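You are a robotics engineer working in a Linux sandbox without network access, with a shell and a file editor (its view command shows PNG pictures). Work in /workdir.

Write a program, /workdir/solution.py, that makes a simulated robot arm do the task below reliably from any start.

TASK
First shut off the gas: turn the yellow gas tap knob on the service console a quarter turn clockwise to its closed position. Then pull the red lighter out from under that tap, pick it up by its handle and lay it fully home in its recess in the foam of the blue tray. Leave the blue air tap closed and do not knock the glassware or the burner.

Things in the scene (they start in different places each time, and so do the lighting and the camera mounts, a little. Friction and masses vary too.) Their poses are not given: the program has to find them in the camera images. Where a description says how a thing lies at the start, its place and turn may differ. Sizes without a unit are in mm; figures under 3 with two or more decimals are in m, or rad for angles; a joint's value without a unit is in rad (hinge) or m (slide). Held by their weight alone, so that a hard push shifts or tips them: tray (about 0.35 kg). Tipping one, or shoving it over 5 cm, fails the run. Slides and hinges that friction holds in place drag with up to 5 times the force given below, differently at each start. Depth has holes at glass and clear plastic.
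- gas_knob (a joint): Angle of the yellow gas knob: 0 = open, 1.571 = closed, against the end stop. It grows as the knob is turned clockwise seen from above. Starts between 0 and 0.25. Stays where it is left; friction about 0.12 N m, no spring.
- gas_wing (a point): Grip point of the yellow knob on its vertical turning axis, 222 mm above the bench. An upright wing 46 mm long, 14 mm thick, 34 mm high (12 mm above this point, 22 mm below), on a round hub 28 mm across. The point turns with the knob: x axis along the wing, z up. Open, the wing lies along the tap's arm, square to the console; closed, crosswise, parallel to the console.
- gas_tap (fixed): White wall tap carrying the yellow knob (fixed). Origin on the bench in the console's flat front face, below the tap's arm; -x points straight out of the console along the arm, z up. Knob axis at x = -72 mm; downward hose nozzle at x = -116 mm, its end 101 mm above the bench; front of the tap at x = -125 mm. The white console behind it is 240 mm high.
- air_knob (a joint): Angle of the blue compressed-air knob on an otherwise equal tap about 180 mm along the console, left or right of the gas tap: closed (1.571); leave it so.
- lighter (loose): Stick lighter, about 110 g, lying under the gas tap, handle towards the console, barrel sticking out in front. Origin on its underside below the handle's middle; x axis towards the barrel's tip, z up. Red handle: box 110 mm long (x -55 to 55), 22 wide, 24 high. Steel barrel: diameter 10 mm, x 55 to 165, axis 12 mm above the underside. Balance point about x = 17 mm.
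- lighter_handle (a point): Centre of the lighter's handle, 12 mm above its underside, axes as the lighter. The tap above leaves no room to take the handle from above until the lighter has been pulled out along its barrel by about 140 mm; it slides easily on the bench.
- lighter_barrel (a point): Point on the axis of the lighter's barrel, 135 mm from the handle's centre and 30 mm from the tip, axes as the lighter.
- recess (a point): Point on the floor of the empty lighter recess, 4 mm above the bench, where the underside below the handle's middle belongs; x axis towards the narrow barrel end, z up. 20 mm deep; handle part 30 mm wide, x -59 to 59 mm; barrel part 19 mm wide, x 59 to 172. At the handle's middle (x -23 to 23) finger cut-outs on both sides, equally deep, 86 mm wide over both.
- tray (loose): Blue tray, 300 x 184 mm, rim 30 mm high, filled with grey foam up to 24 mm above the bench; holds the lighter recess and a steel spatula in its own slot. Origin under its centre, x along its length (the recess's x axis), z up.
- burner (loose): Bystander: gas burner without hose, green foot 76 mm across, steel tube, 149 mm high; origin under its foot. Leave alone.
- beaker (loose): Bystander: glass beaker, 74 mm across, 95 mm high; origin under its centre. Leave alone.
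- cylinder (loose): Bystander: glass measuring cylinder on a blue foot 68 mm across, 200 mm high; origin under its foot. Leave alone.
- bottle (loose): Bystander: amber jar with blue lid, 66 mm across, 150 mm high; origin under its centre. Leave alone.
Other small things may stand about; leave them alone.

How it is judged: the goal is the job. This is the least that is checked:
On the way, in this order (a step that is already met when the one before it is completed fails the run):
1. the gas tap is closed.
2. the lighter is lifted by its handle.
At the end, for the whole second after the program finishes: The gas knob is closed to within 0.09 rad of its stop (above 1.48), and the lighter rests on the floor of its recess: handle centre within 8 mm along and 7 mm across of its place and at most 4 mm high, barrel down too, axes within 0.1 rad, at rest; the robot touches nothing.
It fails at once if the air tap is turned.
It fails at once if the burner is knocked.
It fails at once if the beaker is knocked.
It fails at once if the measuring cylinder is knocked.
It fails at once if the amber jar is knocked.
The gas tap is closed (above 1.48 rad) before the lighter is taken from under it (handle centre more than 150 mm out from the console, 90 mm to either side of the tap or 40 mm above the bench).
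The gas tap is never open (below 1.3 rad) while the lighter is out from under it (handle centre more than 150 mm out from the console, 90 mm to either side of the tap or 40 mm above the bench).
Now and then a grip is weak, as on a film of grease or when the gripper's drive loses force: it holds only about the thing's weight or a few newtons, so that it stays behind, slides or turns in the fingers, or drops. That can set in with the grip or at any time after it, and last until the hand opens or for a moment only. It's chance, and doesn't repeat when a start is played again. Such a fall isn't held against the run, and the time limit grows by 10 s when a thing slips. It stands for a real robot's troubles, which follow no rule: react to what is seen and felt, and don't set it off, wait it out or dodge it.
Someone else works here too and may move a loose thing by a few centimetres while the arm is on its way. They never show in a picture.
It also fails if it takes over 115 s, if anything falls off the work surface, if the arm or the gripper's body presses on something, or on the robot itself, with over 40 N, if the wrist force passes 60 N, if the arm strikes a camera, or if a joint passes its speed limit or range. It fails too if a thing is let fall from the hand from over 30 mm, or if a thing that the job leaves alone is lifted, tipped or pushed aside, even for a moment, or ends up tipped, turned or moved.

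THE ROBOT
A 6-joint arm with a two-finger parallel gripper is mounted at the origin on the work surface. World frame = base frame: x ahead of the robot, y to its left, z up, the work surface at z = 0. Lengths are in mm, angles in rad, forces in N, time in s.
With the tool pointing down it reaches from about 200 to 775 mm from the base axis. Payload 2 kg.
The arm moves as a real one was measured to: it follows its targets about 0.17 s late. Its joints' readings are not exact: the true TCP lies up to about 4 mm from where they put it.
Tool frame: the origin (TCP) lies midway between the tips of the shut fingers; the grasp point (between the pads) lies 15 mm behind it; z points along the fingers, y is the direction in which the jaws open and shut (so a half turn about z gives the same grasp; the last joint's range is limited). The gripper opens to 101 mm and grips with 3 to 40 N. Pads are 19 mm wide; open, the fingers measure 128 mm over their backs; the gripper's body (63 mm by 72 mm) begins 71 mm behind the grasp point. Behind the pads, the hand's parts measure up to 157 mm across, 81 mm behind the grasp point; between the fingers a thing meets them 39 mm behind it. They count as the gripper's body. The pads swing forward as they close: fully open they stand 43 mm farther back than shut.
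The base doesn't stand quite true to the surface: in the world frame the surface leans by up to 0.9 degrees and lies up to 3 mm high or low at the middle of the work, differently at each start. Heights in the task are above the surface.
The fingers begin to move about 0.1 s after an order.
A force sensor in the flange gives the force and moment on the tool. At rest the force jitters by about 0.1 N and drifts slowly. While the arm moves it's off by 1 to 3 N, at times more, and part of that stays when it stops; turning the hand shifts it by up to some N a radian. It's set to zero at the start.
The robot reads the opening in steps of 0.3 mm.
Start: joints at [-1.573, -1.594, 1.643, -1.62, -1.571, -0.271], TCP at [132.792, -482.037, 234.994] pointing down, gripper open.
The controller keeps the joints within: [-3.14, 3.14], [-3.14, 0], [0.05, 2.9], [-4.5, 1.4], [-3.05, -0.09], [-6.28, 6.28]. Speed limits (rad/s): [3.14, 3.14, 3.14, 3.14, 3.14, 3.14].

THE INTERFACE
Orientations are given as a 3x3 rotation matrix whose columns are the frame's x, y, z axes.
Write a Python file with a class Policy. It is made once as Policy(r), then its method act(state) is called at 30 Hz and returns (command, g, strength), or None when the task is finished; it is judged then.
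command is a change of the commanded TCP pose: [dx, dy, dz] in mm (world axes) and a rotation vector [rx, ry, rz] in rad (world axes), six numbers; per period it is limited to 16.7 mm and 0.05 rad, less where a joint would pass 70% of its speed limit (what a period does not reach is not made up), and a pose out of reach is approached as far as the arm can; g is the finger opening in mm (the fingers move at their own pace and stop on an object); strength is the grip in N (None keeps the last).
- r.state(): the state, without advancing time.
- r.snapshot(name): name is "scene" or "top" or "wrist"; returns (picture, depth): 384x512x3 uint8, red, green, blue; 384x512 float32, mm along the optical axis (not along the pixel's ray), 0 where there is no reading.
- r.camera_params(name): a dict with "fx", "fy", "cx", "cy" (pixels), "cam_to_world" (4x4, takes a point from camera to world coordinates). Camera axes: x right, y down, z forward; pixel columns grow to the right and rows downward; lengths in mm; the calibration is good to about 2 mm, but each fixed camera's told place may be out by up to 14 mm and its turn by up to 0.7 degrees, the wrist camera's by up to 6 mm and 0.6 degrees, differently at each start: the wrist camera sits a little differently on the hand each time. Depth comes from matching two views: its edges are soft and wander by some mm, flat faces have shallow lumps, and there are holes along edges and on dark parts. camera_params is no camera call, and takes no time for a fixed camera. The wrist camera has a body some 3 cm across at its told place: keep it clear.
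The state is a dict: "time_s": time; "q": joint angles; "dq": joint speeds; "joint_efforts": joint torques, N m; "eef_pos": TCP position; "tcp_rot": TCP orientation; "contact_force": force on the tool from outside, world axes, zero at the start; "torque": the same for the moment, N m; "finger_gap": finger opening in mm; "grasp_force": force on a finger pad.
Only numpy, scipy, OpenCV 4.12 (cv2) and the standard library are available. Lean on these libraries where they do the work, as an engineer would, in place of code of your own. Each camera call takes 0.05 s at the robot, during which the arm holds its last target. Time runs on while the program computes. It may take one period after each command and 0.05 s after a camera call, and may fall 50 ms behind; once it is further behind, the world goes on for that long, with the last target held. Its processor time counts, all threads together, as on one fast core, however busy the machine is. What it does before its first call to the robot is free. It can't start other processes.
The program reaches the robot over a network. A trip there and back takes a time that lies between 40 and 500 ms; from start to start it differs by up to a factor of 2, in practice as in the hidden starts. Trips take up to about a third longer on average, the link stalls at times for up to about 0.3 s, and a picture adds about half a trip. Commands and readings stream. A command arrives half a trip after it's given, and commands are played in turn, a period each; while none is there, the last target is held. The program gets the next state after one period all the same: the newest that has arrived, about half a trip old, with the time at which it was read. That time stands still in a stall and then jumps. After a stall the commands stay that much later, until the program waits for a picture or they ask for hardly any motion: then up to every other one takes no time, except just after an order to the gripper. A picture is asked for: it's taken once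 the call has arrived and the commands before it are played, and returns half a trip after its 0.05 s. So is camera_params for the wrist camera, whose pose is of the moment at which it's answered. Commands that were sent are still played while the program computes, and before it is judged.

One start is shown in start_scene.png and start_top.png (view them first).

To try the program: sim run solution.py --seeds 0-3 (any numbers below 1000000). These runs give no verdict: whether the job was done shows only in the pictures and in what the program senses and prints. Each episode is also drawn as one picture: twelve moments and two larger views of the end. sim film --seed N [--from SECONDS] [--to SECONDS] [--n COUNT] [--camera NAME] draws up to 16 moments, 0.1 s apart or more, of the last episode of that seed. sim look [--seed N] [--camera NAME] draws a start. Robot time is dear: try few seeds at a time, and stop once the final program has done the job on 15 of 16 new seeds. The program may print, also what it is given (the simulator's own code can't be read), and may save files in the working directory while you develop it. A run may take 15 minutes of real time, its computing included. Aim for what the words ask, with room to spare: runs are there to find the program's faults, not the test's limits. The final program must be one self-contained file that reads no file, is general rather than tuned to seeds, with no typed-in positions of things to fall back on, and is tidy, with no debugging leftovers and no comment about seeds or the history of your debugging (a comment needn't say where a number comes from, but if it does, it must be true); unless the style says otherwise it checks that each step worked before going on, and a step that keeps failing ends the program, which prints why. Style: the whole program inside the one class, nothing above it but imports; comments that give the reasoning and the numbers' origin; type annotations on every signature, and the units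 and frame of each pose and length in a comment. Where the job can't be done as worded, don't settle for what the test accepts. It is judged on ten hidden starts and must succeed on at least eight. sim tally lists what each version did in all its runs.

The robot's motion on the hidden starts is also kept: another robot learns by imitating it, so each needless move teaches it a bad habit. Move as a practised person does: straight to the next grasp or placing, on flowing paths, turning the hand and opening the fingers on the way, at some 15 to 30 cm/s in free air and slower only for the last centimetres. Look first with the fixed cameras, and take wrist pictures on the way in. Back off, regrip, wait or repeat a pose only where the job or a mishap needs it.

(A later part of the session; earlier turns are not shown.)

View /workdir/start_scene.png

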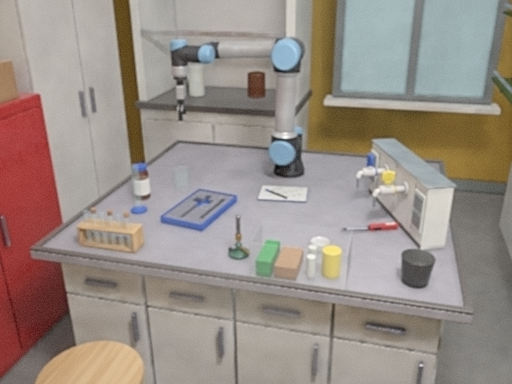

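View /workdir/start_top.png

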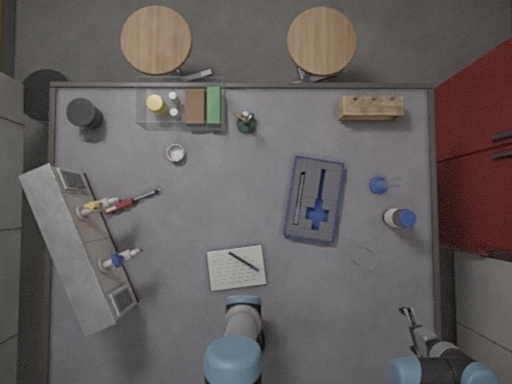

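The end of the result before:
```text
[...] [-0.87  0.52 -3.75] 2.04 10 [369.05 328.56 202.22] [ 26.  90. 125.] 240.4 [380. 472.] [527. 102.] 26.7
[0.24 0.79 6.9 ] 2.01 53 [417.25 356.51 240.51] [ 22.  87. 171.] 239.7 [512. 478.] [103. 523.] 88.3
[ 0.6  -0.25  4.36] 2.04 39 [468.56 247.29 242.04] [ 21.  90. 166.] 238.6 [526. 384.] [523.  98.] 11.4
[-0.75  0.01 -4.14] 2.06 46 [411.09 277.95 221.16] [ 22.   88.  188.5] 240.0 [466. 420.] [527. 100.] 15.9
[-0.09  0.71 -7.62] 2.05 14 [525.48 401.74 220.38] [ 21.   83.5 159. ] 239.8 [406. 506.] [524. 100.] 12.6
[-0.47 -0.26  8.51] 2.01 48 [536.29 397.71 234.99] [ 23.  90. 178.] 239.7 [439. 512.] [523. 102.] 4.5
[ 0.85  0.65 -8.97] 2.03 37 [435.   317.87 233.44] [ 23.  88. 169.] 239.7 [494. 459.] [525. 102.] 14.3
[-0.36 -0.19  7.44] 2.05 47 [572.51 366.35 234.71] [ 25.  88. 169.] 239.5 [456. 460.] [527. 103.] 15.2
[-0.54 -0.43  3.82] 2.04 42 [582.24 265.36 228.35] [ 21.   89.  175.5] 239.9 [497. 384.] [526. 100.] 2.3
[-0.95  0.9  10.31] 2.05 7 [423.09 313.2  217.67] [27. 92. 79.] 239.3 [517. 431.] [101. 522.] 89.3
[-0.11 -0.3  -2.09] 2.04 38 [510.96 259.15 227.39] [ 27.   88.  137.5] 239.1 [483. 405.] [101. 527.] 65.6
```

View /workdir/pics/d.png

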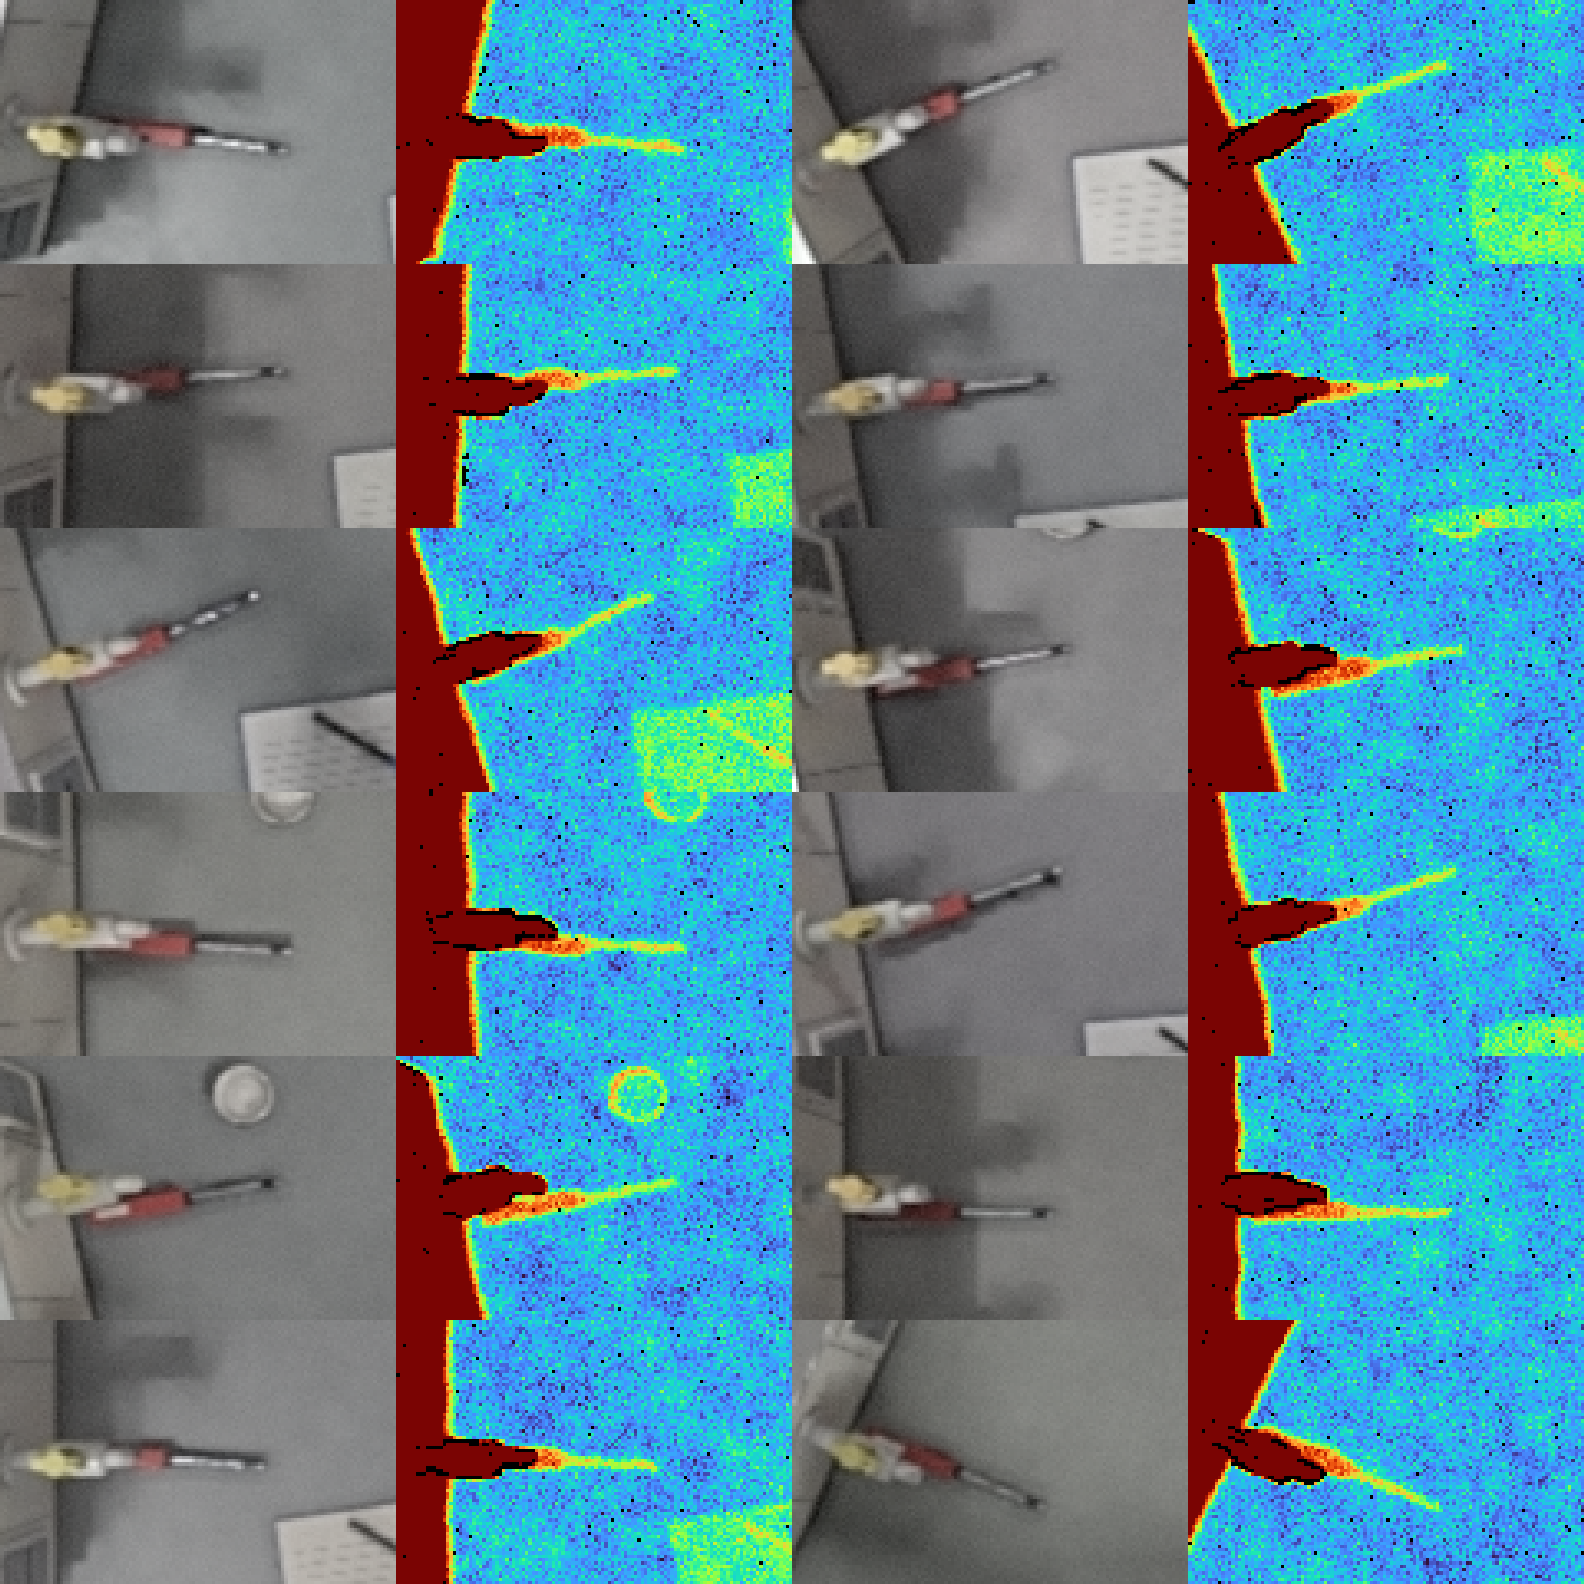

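```bash
cd /workdir; cat > ex.py <<'E'
import numpy as np, pickle, time, cv2
from scipy.spatial.transform import Rotation as Ro
def Rd(y): return np.array([[np.cos(y),np.sin(y),0],[np.sin(y),-np.cos(y),0],[0,0,-1.]])
class Policy:
    def __init__(s,r):
        s.r=r; s.st=r.state(); s.p=s.st['eef_pos'].copy(); R=s.st['tcp_rot']; s.yaw=np.arctan2(R[1,0],R[0,0]); s.g=101; s.f=20
        s.log=[];s.pics=[];s.gen=s.run()
    def act(s,st):
        s.st=st; s.log.append((dict(st),s.p.copy(),s.yaw,s.g))
        return next(s.gen,None)
    def move(s,p,yaw,T):
        p0,y0=s.p.copy(),s.yaw;n=int(T*30)
        for i in range(1,n+1):
            t=i/n;a=t*t*(3-2*t);q=p0+(np.array(p)-p0)*a;y=y0+(yaw-y0)*a
            c=np.r_[q-s.p,0,0,y-s.yaw];s.p,s.yaw=q,y
            yield c,s.g,s.f
    def wait(s,T):
        for i in range(int(T*30)): yield np.zeros(6),s.g,s.f
    def pic(s,name,cam='wrist'):
        a=s.r.state();im=s.r.snapshot(cam);b=s.r.state();p=s.r.camera_params(cam);c=s.r.state()
        s.pics.append(dict(name=name,im=im,a=a,b=b,c=c,p=p,cmd=s.p.copy()))
        print(name,a['time_s'],b['time_s'],c['time_s'],(a['eef_pos']-s.p).round(2),(b['eef_pos']-s.p).round(2),(c['eef_pos']-s.p).round(2))
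        return im,p
    def run(s):
        (im,z),p=s.pic('top','top');X=p['cam_to_world'];s.pic('start')
        v,u=np.mgrid[:384,:512]
        P=np.stack([(u-p['cx'])/p['fx']*z,(v-p['cy'])/p['fy']*z,z],-1)@X[:3,:3].T+X[:3,3]
        H=P[...,2];hsv=cv2.cvtColor(im,cv2.COLOR_RGB2HSV)
        K=np.median(P[(hsv[...,0]>18)&(hsv[...,0]<36)&(hsv[...,1]>60)&(H>190)&(H<260)&(z>0)&(P[...,1]>0)],0)
        n,l,st,_=cv2.connectedComponentsWithStats(cv2.morphologyEx(((abs(H-243)<20)&(z>0)).astype(np.uint8),cv2.MORPH_OPEN,np.ones((5,5))))
        Q=P[l==1+np.argmax(st[1:,4])][:,:2];nv=np.linalg.svd(Q-Q.mean(0),full_matrices=False)[2][1];nv*=np.sign(nv@(K[:2]-Q.mean(0)))
        yaw=np.arctan2(nv[1],nv[0])
        Tr=np.median(P[(hsv[...,0]>100)&(hsv[...,0]<130)&(hsv[...,1]>90)&(H>-10)&(H<45)&(z>0)&(P[...,0]>250)],0)
        s.g=45
        yield from s.move([400,-100,330],yaw,2);s.pic('mid')
        yield from s.move([*K[:2],275],yaw,2);s.pic('knob0');yield from s.wait(.7);s.pic('knob1')
        yield from s.move([*K[:2],275],yaw-np.pi/2,2);yield from s.wait(.7);s.pic('knob2')
        yield from s.move([*K[:2],275],yaw+np.pi/2,3.5);yield from s.wait(.7);s.pic('knob3')
        yield from s.move([*(K[:2]+nv*160),275],yaw,2)
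        yield from s.move([*(K[:2]+nv*150),110],yaw,1.2);s.pic('bar0');yield from s.wait(.7);s.pic('bar1')
        yield from s.move([*(K[:2]+nv*150),55],yaw,.8);yield from s.wait(.7);s.pic('bar2')
        yield from s.move([*(K[:2]+nv*150),180],yaw,1)
        yield from s.move([Tr[0]-40,Tr[1],180],0,2.5);yield from s.wait(.7);s.pic('tray0')
        yield from s.move([Tr[0]-40,Tr[1],70],0,1);yield from s.wait(.7);s.pic('tray1')
        for g in (0,10,22,35,60,80):
            s.g=g;yield from s.wait(1.2);s.pic(f'g{g}')
        f=f'/workdir/data/e_{time.time():.3f}.pkl';print(f);pickle.dump((s.log,s.pics),open(f,'wb'))
E
time sim run ex.py --seeds 0-2 | tee log.txt;  grep -E "^seed|pkl" log.txt | paste - - | awk '{gsub(":","",$2); print "mv",$6,"data/e"$2".pkl"}' | sh; ls data pics
cat > m5.py <<'E'
import pickle,cv2,numpy as np
log,pics=pickle.load(open('data/e0.pkl','rb'))
ims=[p['im'][0][...,::-1] for p in pics if p['name'] in('mid','knob1','knob2','knob3','bar1','bar2','tray0','tray1','g22')]
cv2.imwrite('pics/d.png',np.vstack([np.hstack(ims[i:i+3]) for i in (0,3,6)]))
E
python3 m5.py
```

View /workdir/pics/d.png

```text
seed 0: ran (40.25 s)
  peaks (forces smoothed over 0.04 s; joint_speed as a share of its limit): {'wrist_N': 0.84, 'joint_speed': 0.61}
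  printed:
    top 0.0 0.2333 0.2333 [0. 0. 0.] [ 0.01 -0.   -0.02] [ 0.01 -0.   -0.02]
    start 0.2333 0.5417 0.7167 [ 0.01 -0.   -0.02] [ 0.01 -0.01  0.02] [ 0.01 -0.02  0.  ]
    mid 2.7167 3.0417 3.2167 [-21.44 -31.76  -7.7 ] [-1.34 -2.04 -0.45] [-0.17 -0.27 -0.07]
    knob0 5.2167 5.5417 5.7167 [ -0.64 -42.86   4.75] [-0.06 -2.72  0.24] [-0.03 -0.35 -0.01]
    knob1 6.4167 6.7417 6.9167 [ 0.01 -0.01  0.01] [ 0.   -0.   -0.01] [ 0.01 -0.01 -0.  ]
    knob2 9.6167 9.925 10.1083 [ 0.   -0.01 -0.  ] [-0.01 -0.01  0.  ] [ 0.01 -0.01  0.01]
    knob3 14.3 14.6167 14.8 [ 0.01 -0.    0.02] [-0.   -0.01  0.  ] [-0.   -0.02 -0.02]
    bar0 18.0 18.3833 18.5583 [-0.15 -2.47 43.53] [-0.06 -0.16  2.2 ] [-0.04 -0.03  0.26]
    bar1 19.2667 19.5833 19.7667 [ 0.01 -0.02  0.01] [-0.01  0.    0.01] [-0.   -0.01 -0.  ]
    bar2 21.2667 21.5917 21.7583 [-0.   -0.01  0.02] [ 0.   -0.01 -0.01] [ 0.01 -0.02  0.  ]
    tray0 25.95 26.2833 26.4583 [0.01 0.01 0.  ] [ 0.   -0.   -0.01] [ 0.01 -0.    0.01]
    tray1 28.1583 28.475 28.6667 [-0.01  0.02  0.19] [ 0.   -0.    0.02] [ 0. -0.  0.]
    g0 29.8667 30.15 30.4167 [-0.   -0.02  0.01] [ 0.01 -0.01  0.  ] [ 0.01 -0.01  0.02]
    g10 31.6167 31.925 32.1 [ 0.01 -0.02  0.01] [-0.   -0.01 -0.01] [ 0.   -0.01  0.  ]
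    g22 33.3 33.6 33.7833 [ 0.01 -0.   -0.  ] [ 0.01 -0.01 -0.  ] [-0.  0. -0.]
    g35 34.9833 35.2917 35.4667 [ 0.   -0.01  0.  ] [-0.01 -0.01 -0.01] [ 0.   -0.01  0.01]
    g60 36.6667 36.975 37.1583 [ 0.   -0.02  0.  ] [ 0.   -0.    0.01] [ 0.01 -0.01  0.01]
    g80 38.3667 38.6917 38.8667 [ 0.01 -0.02  0.02] [-0.01 -0.    0.  ] [ 0.01 -0.01  0.01]
    /workdir/data/e_1799220618.586.pkl
seed 1: ran (42.26 s)
  peaks (forces smoothed over 0.04 s; joint_speed as a share of its limit): {'wrist_N': 0.7, 'joint_speed': 0.42}
  printed:
    top 0.0 0.275 0.275 [0. 0. 0.] [-0.    0.    0.02] [-0.    0.    0.02]
    start 0.275 0.6667 0.8917 [-0.    0.    0.02] [0.01 0.   0.01] [-0.01 -0.01  0.  ]
    mid 2.8917 3.2833 3.5 [-27.26 -40.26  -9.78] [-1.11 -1.66 -0.36] [-0.09 -0.12 -0.03]
    knob0 5.5 5.8917 6.1167 [  4.4  -44.59   5.87] [ 0.16 -1.85  0.23] [ 0.02 -0.13  0.01]
    knob1 6.8167 7.2083 7.425 [-0.    0.03  0.01] [-0.02  0.01 -0.01] [-0.01 -0.   -0.01]
    knob2 10.125 10.5167 10.7417 [-0.01 -0.   -0.01] [ 0.01 -0.   -0.  ] [ 0.   -0.01 -0.  ]
    knob3 14.9417 15.3333 15.5667 [ 0.    0.   -0.01] [ 0.01  0.   -0.  ] [0.   0.01 0.02]
    bar0 18.7667 19.15 19.3833 [ 1.51 -2.22 42.05] [ 0.02 -0.12  2.  ] [-0.01  0.    0.13]
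    bar1 20.0833 20.4667 20.6917 [-0.    0.02  0.01] [-0.01  0.02  0.01] [-0.02  0.01 -0.02]
    bar2 22.1917 22.5833 22.8167 [-0.01  0.01  0.03] [-0.    0.01 -0.  ] [-0.   -0.01  0.  ]
    tray0 27.0167 27.4 27.6417 [0.01 0.03 0.01] [-0.01  0.01  0.  ] [ 0.01 -0.    0.01]
    tray1 29.3417 29.7333 29.9583 [0.01 0.01 0.06] [ 0.    0.02 -0.01] [-0.01 -0.01  0.01]
    g0 31.1583 31.55 31.775 [-0.   -0.    0.01] [0.01 0.   0.01] [-0.01 -0.01  0.01]
    g10 32.975 33.3667 33.5833 [-0.    0.01 -0.  ] [ 0.01 -0.01  0.02] [-0.02  0.01 -0.01]
    g22 34.7833 35.1833 35.4 [-0.02  0.   -0.  ] [-0.01  0.01 -0.01] [0. 0. 0.]
    g35 36.6 36.9917 37.2167 [-0.    0.01 -0.01] [0.01 0.   0.01] [-0.01  0.01 -0.02]
    g60 38.4167 38.8083 39.0333 [0.   0.01 0.  ] [0.   0.   0.01] [-0.  0. -0.]
    g80 40.2333 40.6333 40.85 [ 0.   -0.    0.02] [-0.01 -0.   -0.  ] [0.01 0.01 0.02]
    /workdir/data/e_1799220626.112.pkl
seed 2: ran (40.3 s)
  peaks (forces smoothed over 0.04 s; joint_speed as a share of its limit): {'wrist_N': 0.69, 'joint_speed': 0.44}; upsets: ['tray was moved 19 mm at 26.9 s']
  printed:
    top 0.0 0.225 0.225 [0. 0. 0.] [-0.01 -0.01  0.01] [-0.01 -0.01  0.01]
    start 0.225 0.5333 0.7083 [-0.01 -0.01  0.01] [-0.   -0.01  0.03] [-0.   -0.01  0.01]
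    mid 2.7 3.0333 3.2167 [-22.38 -33.11  -8.03] [-1.37 -2.03 -0.43] [-0.17 -0.25 -0.05]
    knob0 5.2167 5.5417 5.7167 [ -0.93 -38.15   4.67] [-0.1  -2.43  0.27] [-0.03 -0.31 -0.  ]
    knob1 6.4083 6.7333 6.9 [-0.01 -0.   -0.  ] [ 0.   -0.01  0.02] [ 0.01 -0.01  0.01]
    knob2 9.6 9.925 10.1083 [ 0.   -0.02  0.04] [-0.   -0.    0.02] [ 0.   -0.01  0.01]
    knob3 14.3083 14.625 14.8 [-0.01 -0.   -0.01] [-0.01 -0.02  0.  ] [-0.02 -0.01  0.02]
    bar0 18.0 18.3167 18.4917 [ 0.24 -1.98 33.56] [-0.08 -0.17  2.4 ] [-0.05 -0.03  0.3 ]
    bar1 19.1917 19.5333 19.725 [-0.01 -0.    0.01] [ 0.   -0.    0.02] [-0.01 -0.    0.01]
    bar2 21.2167 21.55 21.725 [-0.03 -0.    0.02] [-0.02 -0.01 -0.  ] [-0.02  0.01 -0.  ]
    tray0 25.925 26.2667 26.4417 [-0.02  0.01  0.01] [-0.01  0.01  0.  ] [-0.01 -0.01  0.02]
    tray1 28.15 28.5333 28.7083 [-0.02 -0.01  0.02] [-0.01 -0.01  0.01] [-0.02 -0.01 -0.  ]
    g0 29.9083 30.225 30.4 [-0.01  0.    0.01] [ 0.01 -0.    0.03] [-0.02  0.01 -0.02]
    g10 31.6 31.925 32.1 [-0.01 -0.01  0.02] [-0.01  0.    0.01] [-0.   -0.    0.01]
    g22 33.2917 33.6083 33.8 [-0.02  0.   -0.01] [-0.01  0.01 -0.  ] [-0.01 -0.01  0.01]
    g35 35.0 35.3417 35.525 [-0.01 -0.    0.02] [-0.01 -0.01  0.01] [-0.01 -0.01  0.  ]
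    g60 36.725 37.0417 37.2167 [-0.01 -0.01  0.01] [-0.01  0.    0.01] [-0.01 -0.01  0.  ]
    g80 38.4083 38.7417 38.9167 [-0.03 -0.01 -0.  ] [-0.01 -0.    0.01] [0.   0.   0.01]
    /workdir/data/e_1799220616.436.pkl
seed 0 drawn, picture: /workdir/pics/film_16_0.png
seed 1 drawn, picture: /workdir/pics/film_16_1.png
seed 2 drawn, picture: /workdir/pics/film_16_2.png
3 run
data:
e0.pkl
e1.pkl
e2.pkl
s0.pkl
s1.pkl
s10.pkl
s11.pkl
s2.pkl
s3.pkl
s4.pkl
s5.pkl
s6.pkl
s7.pkl
s8.pkl
s9.pkl

pics:
d.png
film_16_0.png
film_16_1.png
film_16_2.png
look_1.png
m_scene.png
m_top.png

real	1m54.360s
user	0m0.076s
sys	0m0.005s
mv: cannot stat 'seed': No such file or directory
mv: missing destination file operand after 'data/e2.pkl'
Try 'mv --help' for more information.
```

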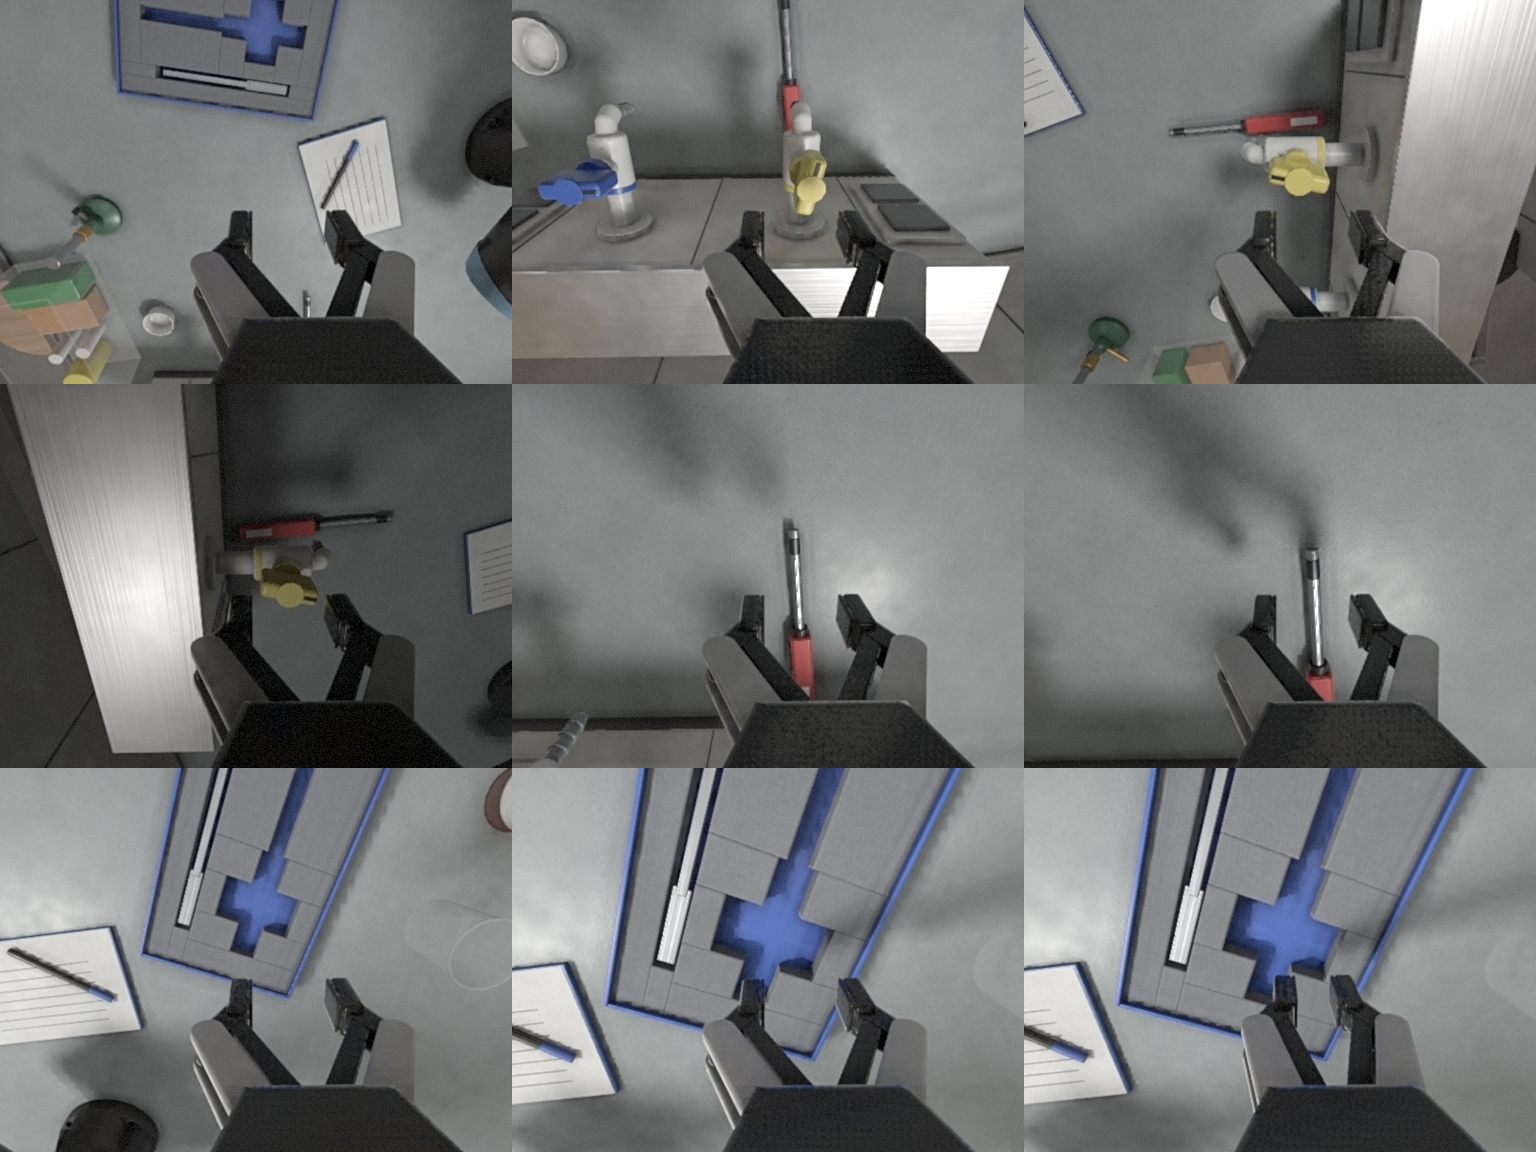

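```bash
cd /workdir; cat > lib.py <<'E'
import pickle,cv2,numpy as np
np.set_printoptions(precision=2,suppress=True,linewidth=200)
v,u=np.mgrid[:384,:512]
def TT(s):
    T=np.eye(4);T[:3,:3]=s['tcp_rot'];T[:3,3]=s['eef_pos'];return T
def cam(p):
    z=p['im'][1];c=p['p'];return np.stack([(u-c['cx'])/c['fx']*z,(v-c['cy'])/c['fy']*z,z],-1)
def ap(X,P): return P@X[:3,:3].T+X[:3,3]
def fing(P,z,g):
    r=[]
    for sg in(-1,1):
        Q=P[(z>0)&(P[...,2]>-80)&(P[...,2]<15)&(abs(P[...,0])<25)&(abs(sg*P[...,1]-g/2-6)<14)]
        tip=np.percentile(Q[:,2],99)
        Q=Q[Q[:,2]>tip-20]
        x=np.percentile(Q[:,0],70); F=Q[abs(Q[:,0]-x)<1.5]
        r+=[[np.median(F[:,0]),np.percentile(F[:,1],[3,97]).mean(),np.percentile(F[:,2],97)]]
    return np.mean(r,0)
def plane(P,z):
    Q=P[(z>0)&(abs(P[...,2])<20)];A=np.c_[Q[:,:2],np.ones(len(Q))];k=np.ones(len(Q),bool)
    for t in(10,5,3,2,2):
        c=np.linalg.lstsq(A[k],Q[k,2],rcond=None)[0];k=abs(A@c-Q[:,2])<t
    return c,np.std((A@c-Q[:,2])[k]),Q[k].mean(0)
def cm(H,lo,hi,z):
    h=cv2.applyColorMap(np.clip((H-lo)*255/(hi-lo),0,255).astype(np.uint8),cv2.COLORMAP_TURBO);h[z==0]=0;return h
E
cat > m6.py <<'E'
from lib import *
out=[]
for e in range(3):
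    log,pics=pickle.load(open(f'data/e{e}.pkl','rb'));pics={p['name']:p for p in pics}
    p=pics['start'];X=np.linalg.inv(TT(p['c']))@p['p']['cam_to_world']
    f0=fing(ap(X,cam(p)),p['im'][1],101)
    for n in pics:
        if n[0]=='g' or n=='tray0':
            p=pics[n];g=p['b']['finger_gap'];print(n,round(g,1),fing(ap(X,cam(p)),p['im'][1],g)-f0)
    X[:3,3]+=np.array([7.8,0,-44])-f0
    for n in ['start','mid','knob0','knob1','knob2','knob3','bar0','bar1','bar2','tray0','tray1']:
        p=pics[n];P=ap(TT(p['b'])@X,cam(p));im,z=p['im'];c,sd,m=plane(P,z)
        H=P[...,2]-P[...,0]*c[0]-P[...,1]*c[1]-c[2]
        s=''
        if n[:4]=='knob':
            hsv=cv2.cvtColor(im,cv2.COLOR_RGB2HSV)
            y=(hsv[...,0]>15)&(hsv[...,0]<40)&(hsv[...,1]>60)&(P[...,2]>190)&(z>0)
            top=np.percentile(P[y][:,2],90);Q=P[y&(P[...,2]>top-3)]
            s=(Q.mean(0),np.median(H[y&(P[...,2]>top-3)]).round(1),cv2.minAreaRect(Q[:,:2].astype(np.float32)))
            if n in('knob1','knob2'):
                out.append(cv2.resize(np.hstack([a[130:230,245:345] for a in (im[...,::-1],cm(H,195,245,z))]),None,fx=4,fy=4,interpolation=cv2.INTER_NEAREST))
        print(n,c[:2]*57.3,sd.round(2),m,s)
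    p=pics['bar2'];P=ap(TT(p['b'])@X,cam(p));im,z=p['im'];c,sd,m=plane(P,z);H=P[...,2]-P[...,0]*c[0]-P[...,1]*c[1]-c[2]
    if e==0:
        a=np.hstack([a[130:330,190:390] for a in (im[...,::-1],cm(H,-5,35,z))])
        p=pics['tray1'];P=ap(TT(p['b'])@X,cam(p));im,z=p['im'];c,sd,m=plane(P,z);H=P[...,2]-P[...,0]*c[0]-P[...,1]*c[1]-c[2]
        b=cm(H,-5,35,z)[:300,50:450]
        last=np.hstack([cv2.resize(a,(800,400),interpolation=0),cv2.resize(b,(800,600),interpolation=0)[150:550]])
    if e==0:
        for s,p,y,g in log:
            if 28.6<s['time_s']<29.8 or 35.4<s['time_s']<36.3: print(round(s['time_s'],2),g,round(s['finger_gap'],1),end=' | ')
cv2.imwrite('pics/d.png',np.vstack([np.hstack(out[i:i+2]) for i in (0,2,4)]+[last]))
E
python3 m6.py
```

View /workdir/pics/d.png

```text
tray0 45.0 [ 0.07 -0.53 35.14]
g0 -0.0 [-0.24 -1.37 42.86]
g10 10.1 [-0.11 -0.44 41.55]
g22 21.9 [-0.09 -0.71 40.66]
g35 35.1 [ 0.02 -0.49 38.46]
g60 59.9 [ 0.02 -0.47 30.61]
g80 80.1 [-0.19 -0.25 21.01]
start [0.03 0.94] 0.78 [ 124.55 -446.71   -1.57] 
mid [0.12 0.27] 0.85 [435.52  -3.98   2.78] 
knob0 [0.62 0.05] 0.82 [390.35 384.37   4.19] (array([403.89, 426.67, 243.36]), np.float64(234.5), ((413.4959411621094, 416.2501525878906), (39.97193145751953, 59.799346923828125), 40.90677261352539))
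knob1 [0.62 0.05] 0.82 [386.7  381.87   5.38] (array([404.25, 418.16, 241.14]), np.float64(234.3), ((413.1034240722656, 419.5997314453125), (60.95942306518555, 37.121089935302734), 12.887274742126465))
knob2 [ 0.09 -0.54] 0.8 [456.54 198.16   7.92] (array([404.01, 415.31, 241.64]), np.float64(234.3), ((409.39935302734375, 416.6638488769531), (80.60646057128906, 29.285371780395508), 74.2223892211914))
knob3 [0.02 0.59] 0.81 [327.08 258.36   4.06] (array([428.62, 424.25, 389.32]), np.float64(383.5), ((426.6873474121094, 416.2232360839844), (60.9776725769043, 3.71645188331604), 77.59906768798828))
bar0 [0.5  0.05] 0.69 [405.14 276.88  -3.69] 
bar1 [0.5  0.05] 0.68 [406.85 275.07   4.05] 
bar2 [0.5  0.05] 0.64 [413.93 265.77   4.09] 
tray0 [-0.63  0.91] 0.73 [ 285.37 -238.16    0.43] 
tray1 [-0.63  0.91] 0.64 [ 322.07 -242.13   -0.04] 
28.7 0 45.0 | 28.73 0 45.0 | 28.77 0 45.0 | 28.8 0 45.0 | 28.83 0 45.0 | 28.87 0 45.0 | 28.9 0 45.0 | 28.93 0 45.0 | 28.97 0 43.0 | 29.0 0 38.8 | 29.03 0 34.6 | 29.07 0 30.3 | 29.1 0 26.1 | 29.13 0 21.9 | 29.17 0 17.7 | 29.2 0 13.5 | 29.23 0 10.4 | 29.26 0 6.2 | 29.3 0 1.1 | 29.32 0 0.3 | 29.37 0 0.0 | 29.4 0 -0.0 | 29.43 0 -0.0 | 29.46 0 -0.0 | 29.5 0 -0.0 | 29.53 0 -0.0 | 29.57 0 -0.0 | 29.59 0 -0.0 | 29.63 0 -0.0 | 29.66 0 -0.0 | 29.7 0 -0.0 | 29.73 0 -0.0 | 29.77 0 -0.0 | 29.79 0 -0.0 | 35.49 60 35.1 | 35.53 60 35.1 | 35.56 60 35.1 | 35.59 60 35.1 | 35.63 60 35.1 | 35.67 60 35.1 | 35.7 60 35.1 | 35.73 60 35.1 | 35.77 60 37.1 | 35.8 60 41.0 | 35.83 60 45.2 | 35.87 60 49.5 | 35.89 60 52.8 | 35.93 60 57.9 | 35.97 60 59.9 | 35.99 60 59.9 | 36.03 60 59.9 | 36.07 60 59.9 | 36.09 60 59.9 | 36.13 60 59.9 | 36.17 60 59.9 | 36.2 60 59.9 | 36.23 60 59.9 | 36.26 60 59.9 | tray0 45.0 [ 0.03 -0.43 35.74]
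g0 -0.0 [-0.09  1.57 42.42]
g10 10.1 [ 0.1   2.64 42.21]
g22 21.9 [ 0.09 -0.34 41.05]
g35 35.1 [ 0.1  -0.71 38.69]
g60 59.9 [ 0.03 -0.31 32.46]
g80 80.1 [ 0.02 -0.36 21.81]
start [-1.01  0.36] 0.78 [ 128.46 -446.33    3.58] 
mid [-1.04 -0.04] 0.85 [402.35  -7.26   0.69] 
knob0 [-0.61 -0.26] 0.82 [337.91 299.98  -1.18] (array([368.22, 319.83, 233.26]), np.float64(234.9), ((367.8231201171875, 320.89093017578125), (19.24715232849121, 42.48579025268555), 30.407339096069336))
knob1 [-0.6  -0.25] 0.82 [338.47 296.14  -0.03] (array([369.6 , 313.  , 239.66]), np.float64(235.0), ((380.1844177246094, 315.45123291015625), (44.25863265991211, 41.34593963623047), 11.742177963256836))
knob2 [-0.44 -0.62] 0.81 [477.31 184.5    0.26] (array([370.1 , 311.44, 234.58]), np.float64(235.0), ((370.6041259765625, 312.2480773925781), (20.7801456451416, 41.78466796875), 35.85712432861328))
knob3 [-0.96 -0.41] 0.81 [290.01 246.65   1.31] (array([383.7 , 313.31, 390.31]), np.float64(391.1), ((376.4171142578125, 326.8374328613281), (3.5439367294311523, 54.27021789550781), 27.98737335205078))
bar0 [-0.75 -0.24] 0.69 [452.78 218.38  -9.24] 
bar1 [-0.75 -0.24] 0.68 [454.46 216.36  -1.32] 
bar2 [-0.75 -0.24] 0.65 [458.36 205.03  -1.18] 
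tray0 [-1.34 -0.04] 0.74 [ 374.54 -212.63    0.72] 
tray1 [-1.34 -0.03] 0.65 [ 422.88 -225.6    -0.12] 
tray0 45.0 [ 0.22 -0.04 35.54]
g0 -0.0 [ 0.05 -0.58 42.16]
g10 10.1 [ 0.16  0.   41.53]
g22 21.9 [-0.    0.25 41.11]
g35 35.1 [ 0.03  0.17 38.51]
g60 59.9 [ 0.09  0.2  32.18]
g80 80.1 [-0.06  0.21 21.71]
start [-0.54  0.73] 0.78 [ 149.35 -421.88   -6.89] 
mid [-0.52  0.38] 0.86 [379.36 -22.79  -0.84] 
knob0 [-0.07  0.16] 0.82 [388.   326.02   1.04] (array([406.05, 364.68, 241.07]), np.float64(234.3), ((413.5502014160156, 356.19171142578125), (45.04570007324219, 54.70586395263672), 49.53131866455078))
knob1 [-0.07  0.15] 0.82 [387.59 321.91   2.26] (array([407.01, 357.29, 240.98]), np.float64(234.3), ((414.0556640625, 360.47637939453125), (57.99528884887695, 40.22633361816406), 27.86358642578125))
knob2 [0.21 0.38] 0.81 [480.89 170.98   1.31] (array([407.67, 357.55, 263.93]), np.float64(234.7), ((411.3800048828125, 357.8523864746094), (27.418237686157227, 75.80037689208984), 0.2985082268714905))
knob3 [ 0.14 -0.11] 0.82 [383.12 231.18   2.53] (array([406.69, 356.94, 245.66]), np.float64(234.3), ((412.8236389160156, 364.3406066894531), (71.38228607177734, 35.60780334472656), 86.09197235107422))
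bar0 [-0.22  0.17] 0.69 [436.78 227.8   -7.42] 
bar1 [-0.21  0.16] 0.68 [438.88 225.87   0.09] 
bar2 [-0.21  0.17] 0.64 [447.68 215.88  -0.01] 
tray0 [-0.25  0.06] 0.73 [ 505.07 -126.33   -2.54] 
tray1 [-0.24  0.05] 0.64 [ 529.11 -139.93   -2.73]
```

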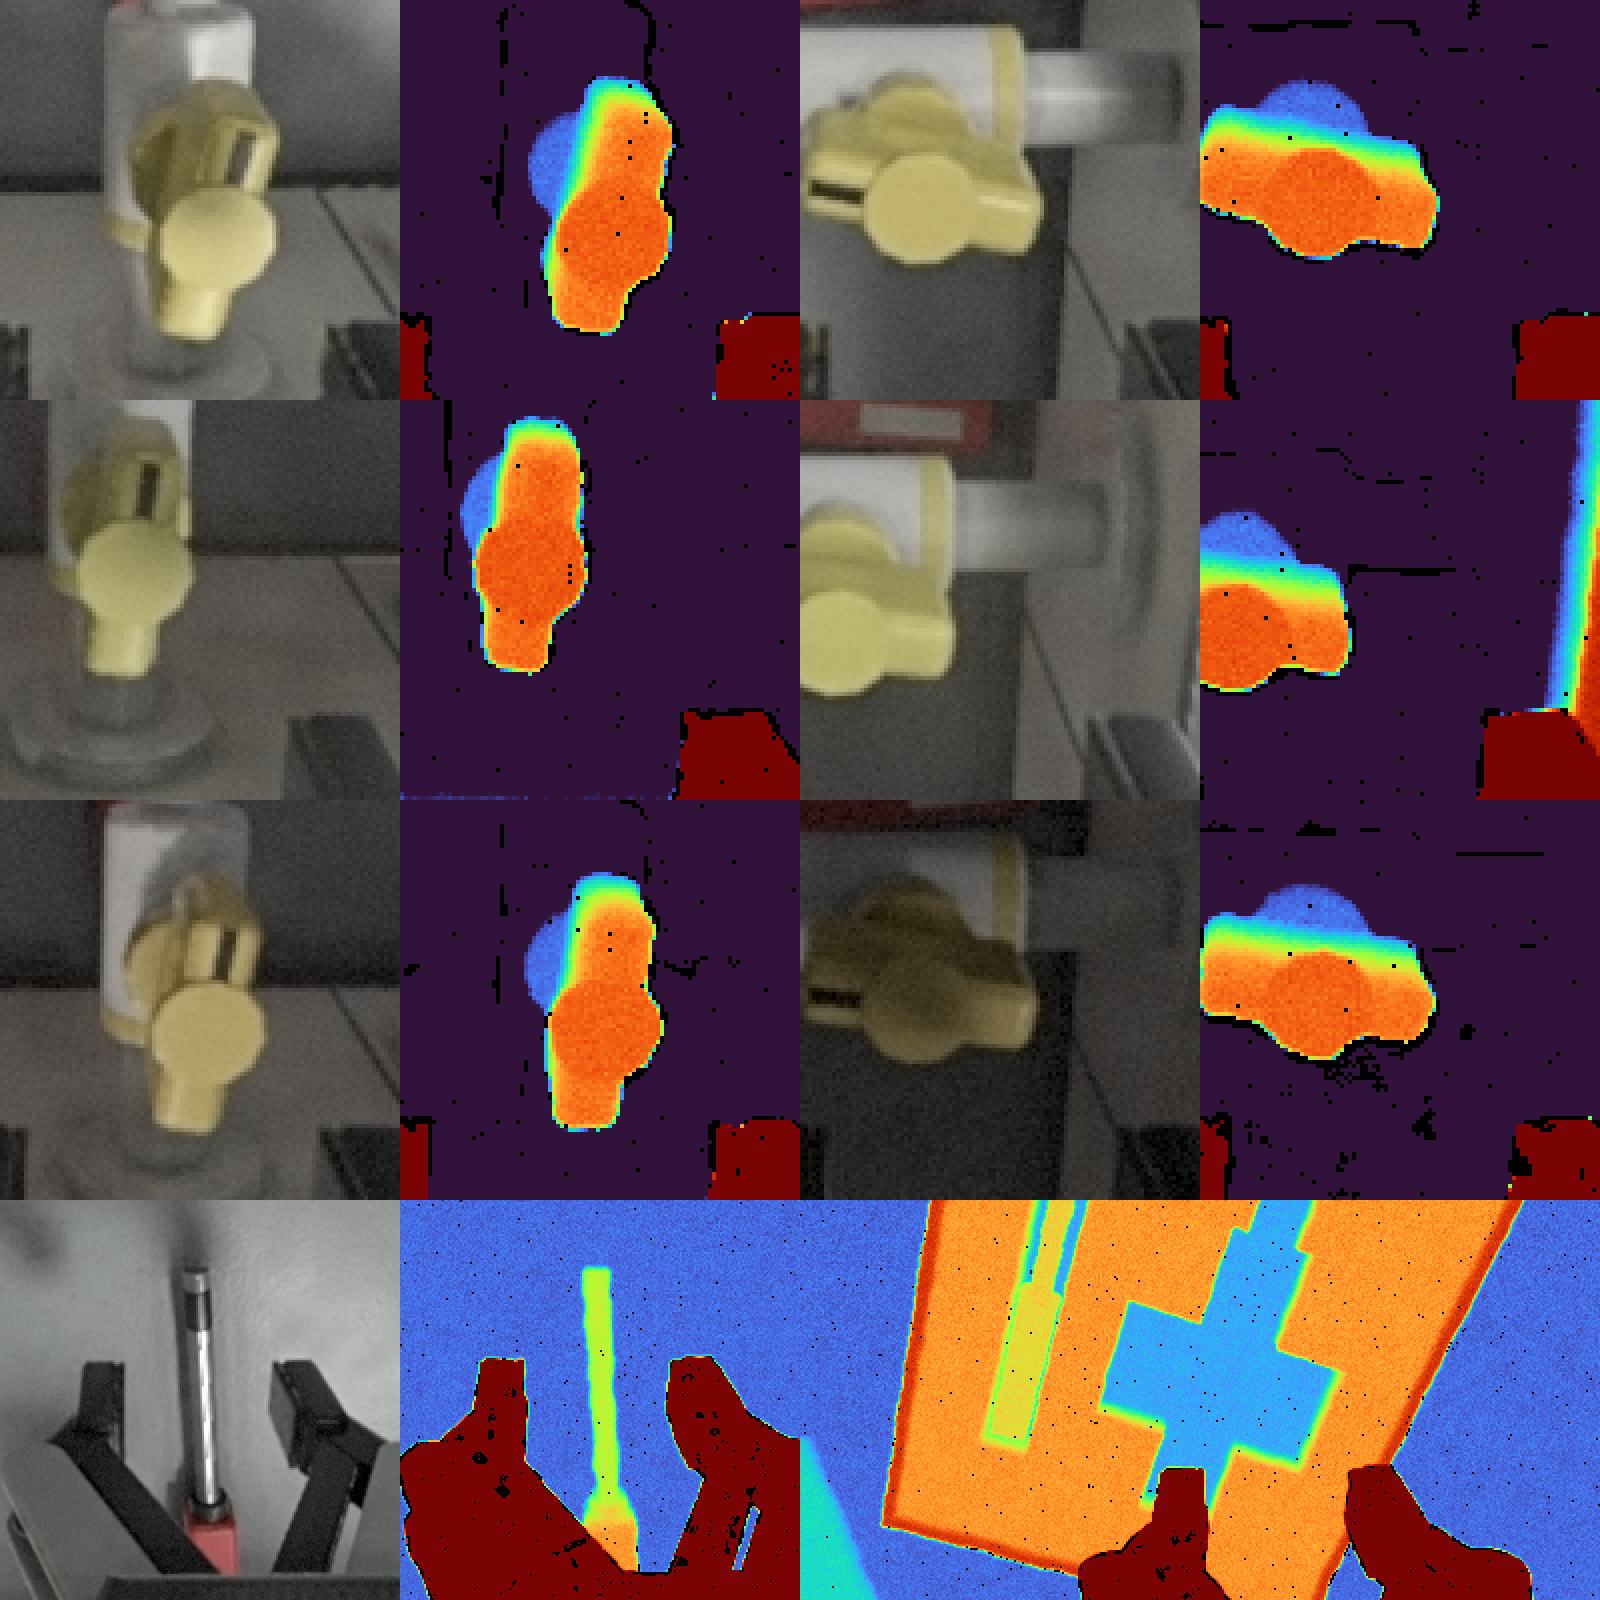

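```bash
cd /workdir; cat > m7.py <<'E'
from lib import *
from scipy.optimize import least_squares
from scipy.signal import lfilter
for e in range(3):
    log,pics=pickle.load(open(f'data/e{e}.pkl','rb'));pics={p['name']:p for p in pics}
    # lag shape: decay after the last command
    t=np.array([l[0]['time_s'] for l in log]);P=np.array([l[0]['eef_pos'] for l in log]);C=np.array([l[1] for l in log])
    m=(t>pics['tray0']['c']['time_s']-2.2-1.5)&(t<pics['tray0']['a']['time_s'])
    print('err',np.linalg.norm(P-C,axis=1)[m][-28:-5].round(2))
    p=pics['start'];X=np.linalg.inv(TT(p['c']))@p['p']['cam_to_world']
    f0=fing(ap(X,cam(p)),p['im'][1],101)
    X[:3,3]+=np.array([7.8,0,-43.6])-f0
    A=[];b=[]
    for n in ['knob0','knob1','knob2','knob3']:
        p=pics[n];T=TT(p['b']);T[:3,3]=p['cmd'];P=ap(T@X,cam(p));im,z=p['im']
        y=(np.linalg.norm(P[...,:2]-p['cmd'][:2],axis=-1)<50)&(P[...,2]>190)&(P[...,2]<260)&(z>0)
        top=np.percentile(P[y][:,2],90);Q=P[y&(P[...,2]>top-4)]
        V=np.linalg.svd(Q[:,:2]-Q[:,:2].mean(0),full_matrices=False)[2]
        pc=np.percentile(Q[:,:2]@V.T,[1,99],axis=0);c=pc.mean(0)@V
        print(n,Q.mean(0),c,pc[1]-pc[0],np.degrees(np.arctan2(V[0,1],V[0,0]))%180)
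        if n!='knob0':A.append(np.c_[np.eye(2),T[:2,:2]]);b.append(np.c_[c,Q.mean(0)[:2]])
    print('bias tool xy',np.linalg.lstsq(np.vstack(A),np.vstack(b),rcond=None)[0][2:].T)
p0=np.array([400,-100,330]);
for d in (0.04,0.06,0.08,0.1):
    tt=np.arange(0,1.2,0.001);tau=.085
    w=np.where(tt>d,np.exp(-(tt-d)/tau),0);w/=w.sum()
    f=lambda T:((3*(tt/T)**2-2*(tt/T)**3)*w).sum()
    print(d,165*f(1.2),f(2)*np.array([520,420,460]))
E
python3 m7.py
```

```text
err [61.59 55.76 51.65 49.02 42.95 39.83 33.65 28.77 24.   19.66 15.77 13.17 10.07  6.91  4.94  3.46  2.6   1.62  1.09  0.75  0.52  0.34  0.22]
knob0 [404.33 428.9  237.95] [404.3  429.69] [41.42 19.11] 64.23500981842172
knob1 [404.29 417.66 239.54] [410.95 420.08] [51.77 31.42] 60.603815052764034
knob2 [403.96 415.1  239.59] [412.48 412.06] [42.52 36.51] 67.31731160347466
knob3 [402.37 418.62 239.46] [401.69 418.61] [42.21 19.29] 68.62159457169905
bias tool xy [[-5.81 -2.31]
 [-1.1  -1.41]]
err [56.5  53.   49.36 45.58 41.66 38.86 34.59 29.06 25.82 20.86 17.26 14.78 11.79  9.16  6.9   4.65  3.29  2.49  1.54  1.06  0.7   0.5   0.34]
knob0 [368.03 322.12 233.02] [356.82 324.87] [51.36 54.7 ] 105.86149885521033
knob1 [369.31 312.43 234.22] [370.2  321.63] [57.44 25.6 ] 103.3217109533308
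knob2 [369.94 312.56 234.5 ] [369.58 329.26] [74.82 27.69] 107.47670203170101
knob3 [367.28 311.52 234.23] [362.41 309.53] [41.59 28.87] 109.84081126596463
bias tool xy [[-5.77  4.2 ]
 [-1.08 -0.3 ]]
err [49.34 46.15 44.21 39.38 35.8  32.09 29.36 24.3  21.37 16.88 13.69 11.53  8.97  6.26  4.93  3.21  2.2   1.51  1.1   0.68  0.47  0.34  0.22]
knob0 [406.91 367.93 234.91] [414.39 366.85] [44.66 53.74] 68.28774263217372
knob1 [406.11 357.29 236.13] [405.67 359.11] [43.8  20.13] 78.39256992554978
knob2 [407.63 357.   236.05] [415.51 355.65] [42.37 34.5 ] 78.03163153279272
knob3 [405.49 356.7  236.28] [405.1  359.37] [58.68 18.78] 80.86152445028199
bias tool xy [[-4.3  -0.11]
 [-0.9   0.25]]
0.04 6.766075369440304 [8.19 6.61 7.24]
0.06 8.335619396161045 [10.1   8.16  8.94]
0.08 10.113464275126326 [12.28  9.92 10.87]
0.1 12.090440725928634 [14.72 11.89 13.03]
```

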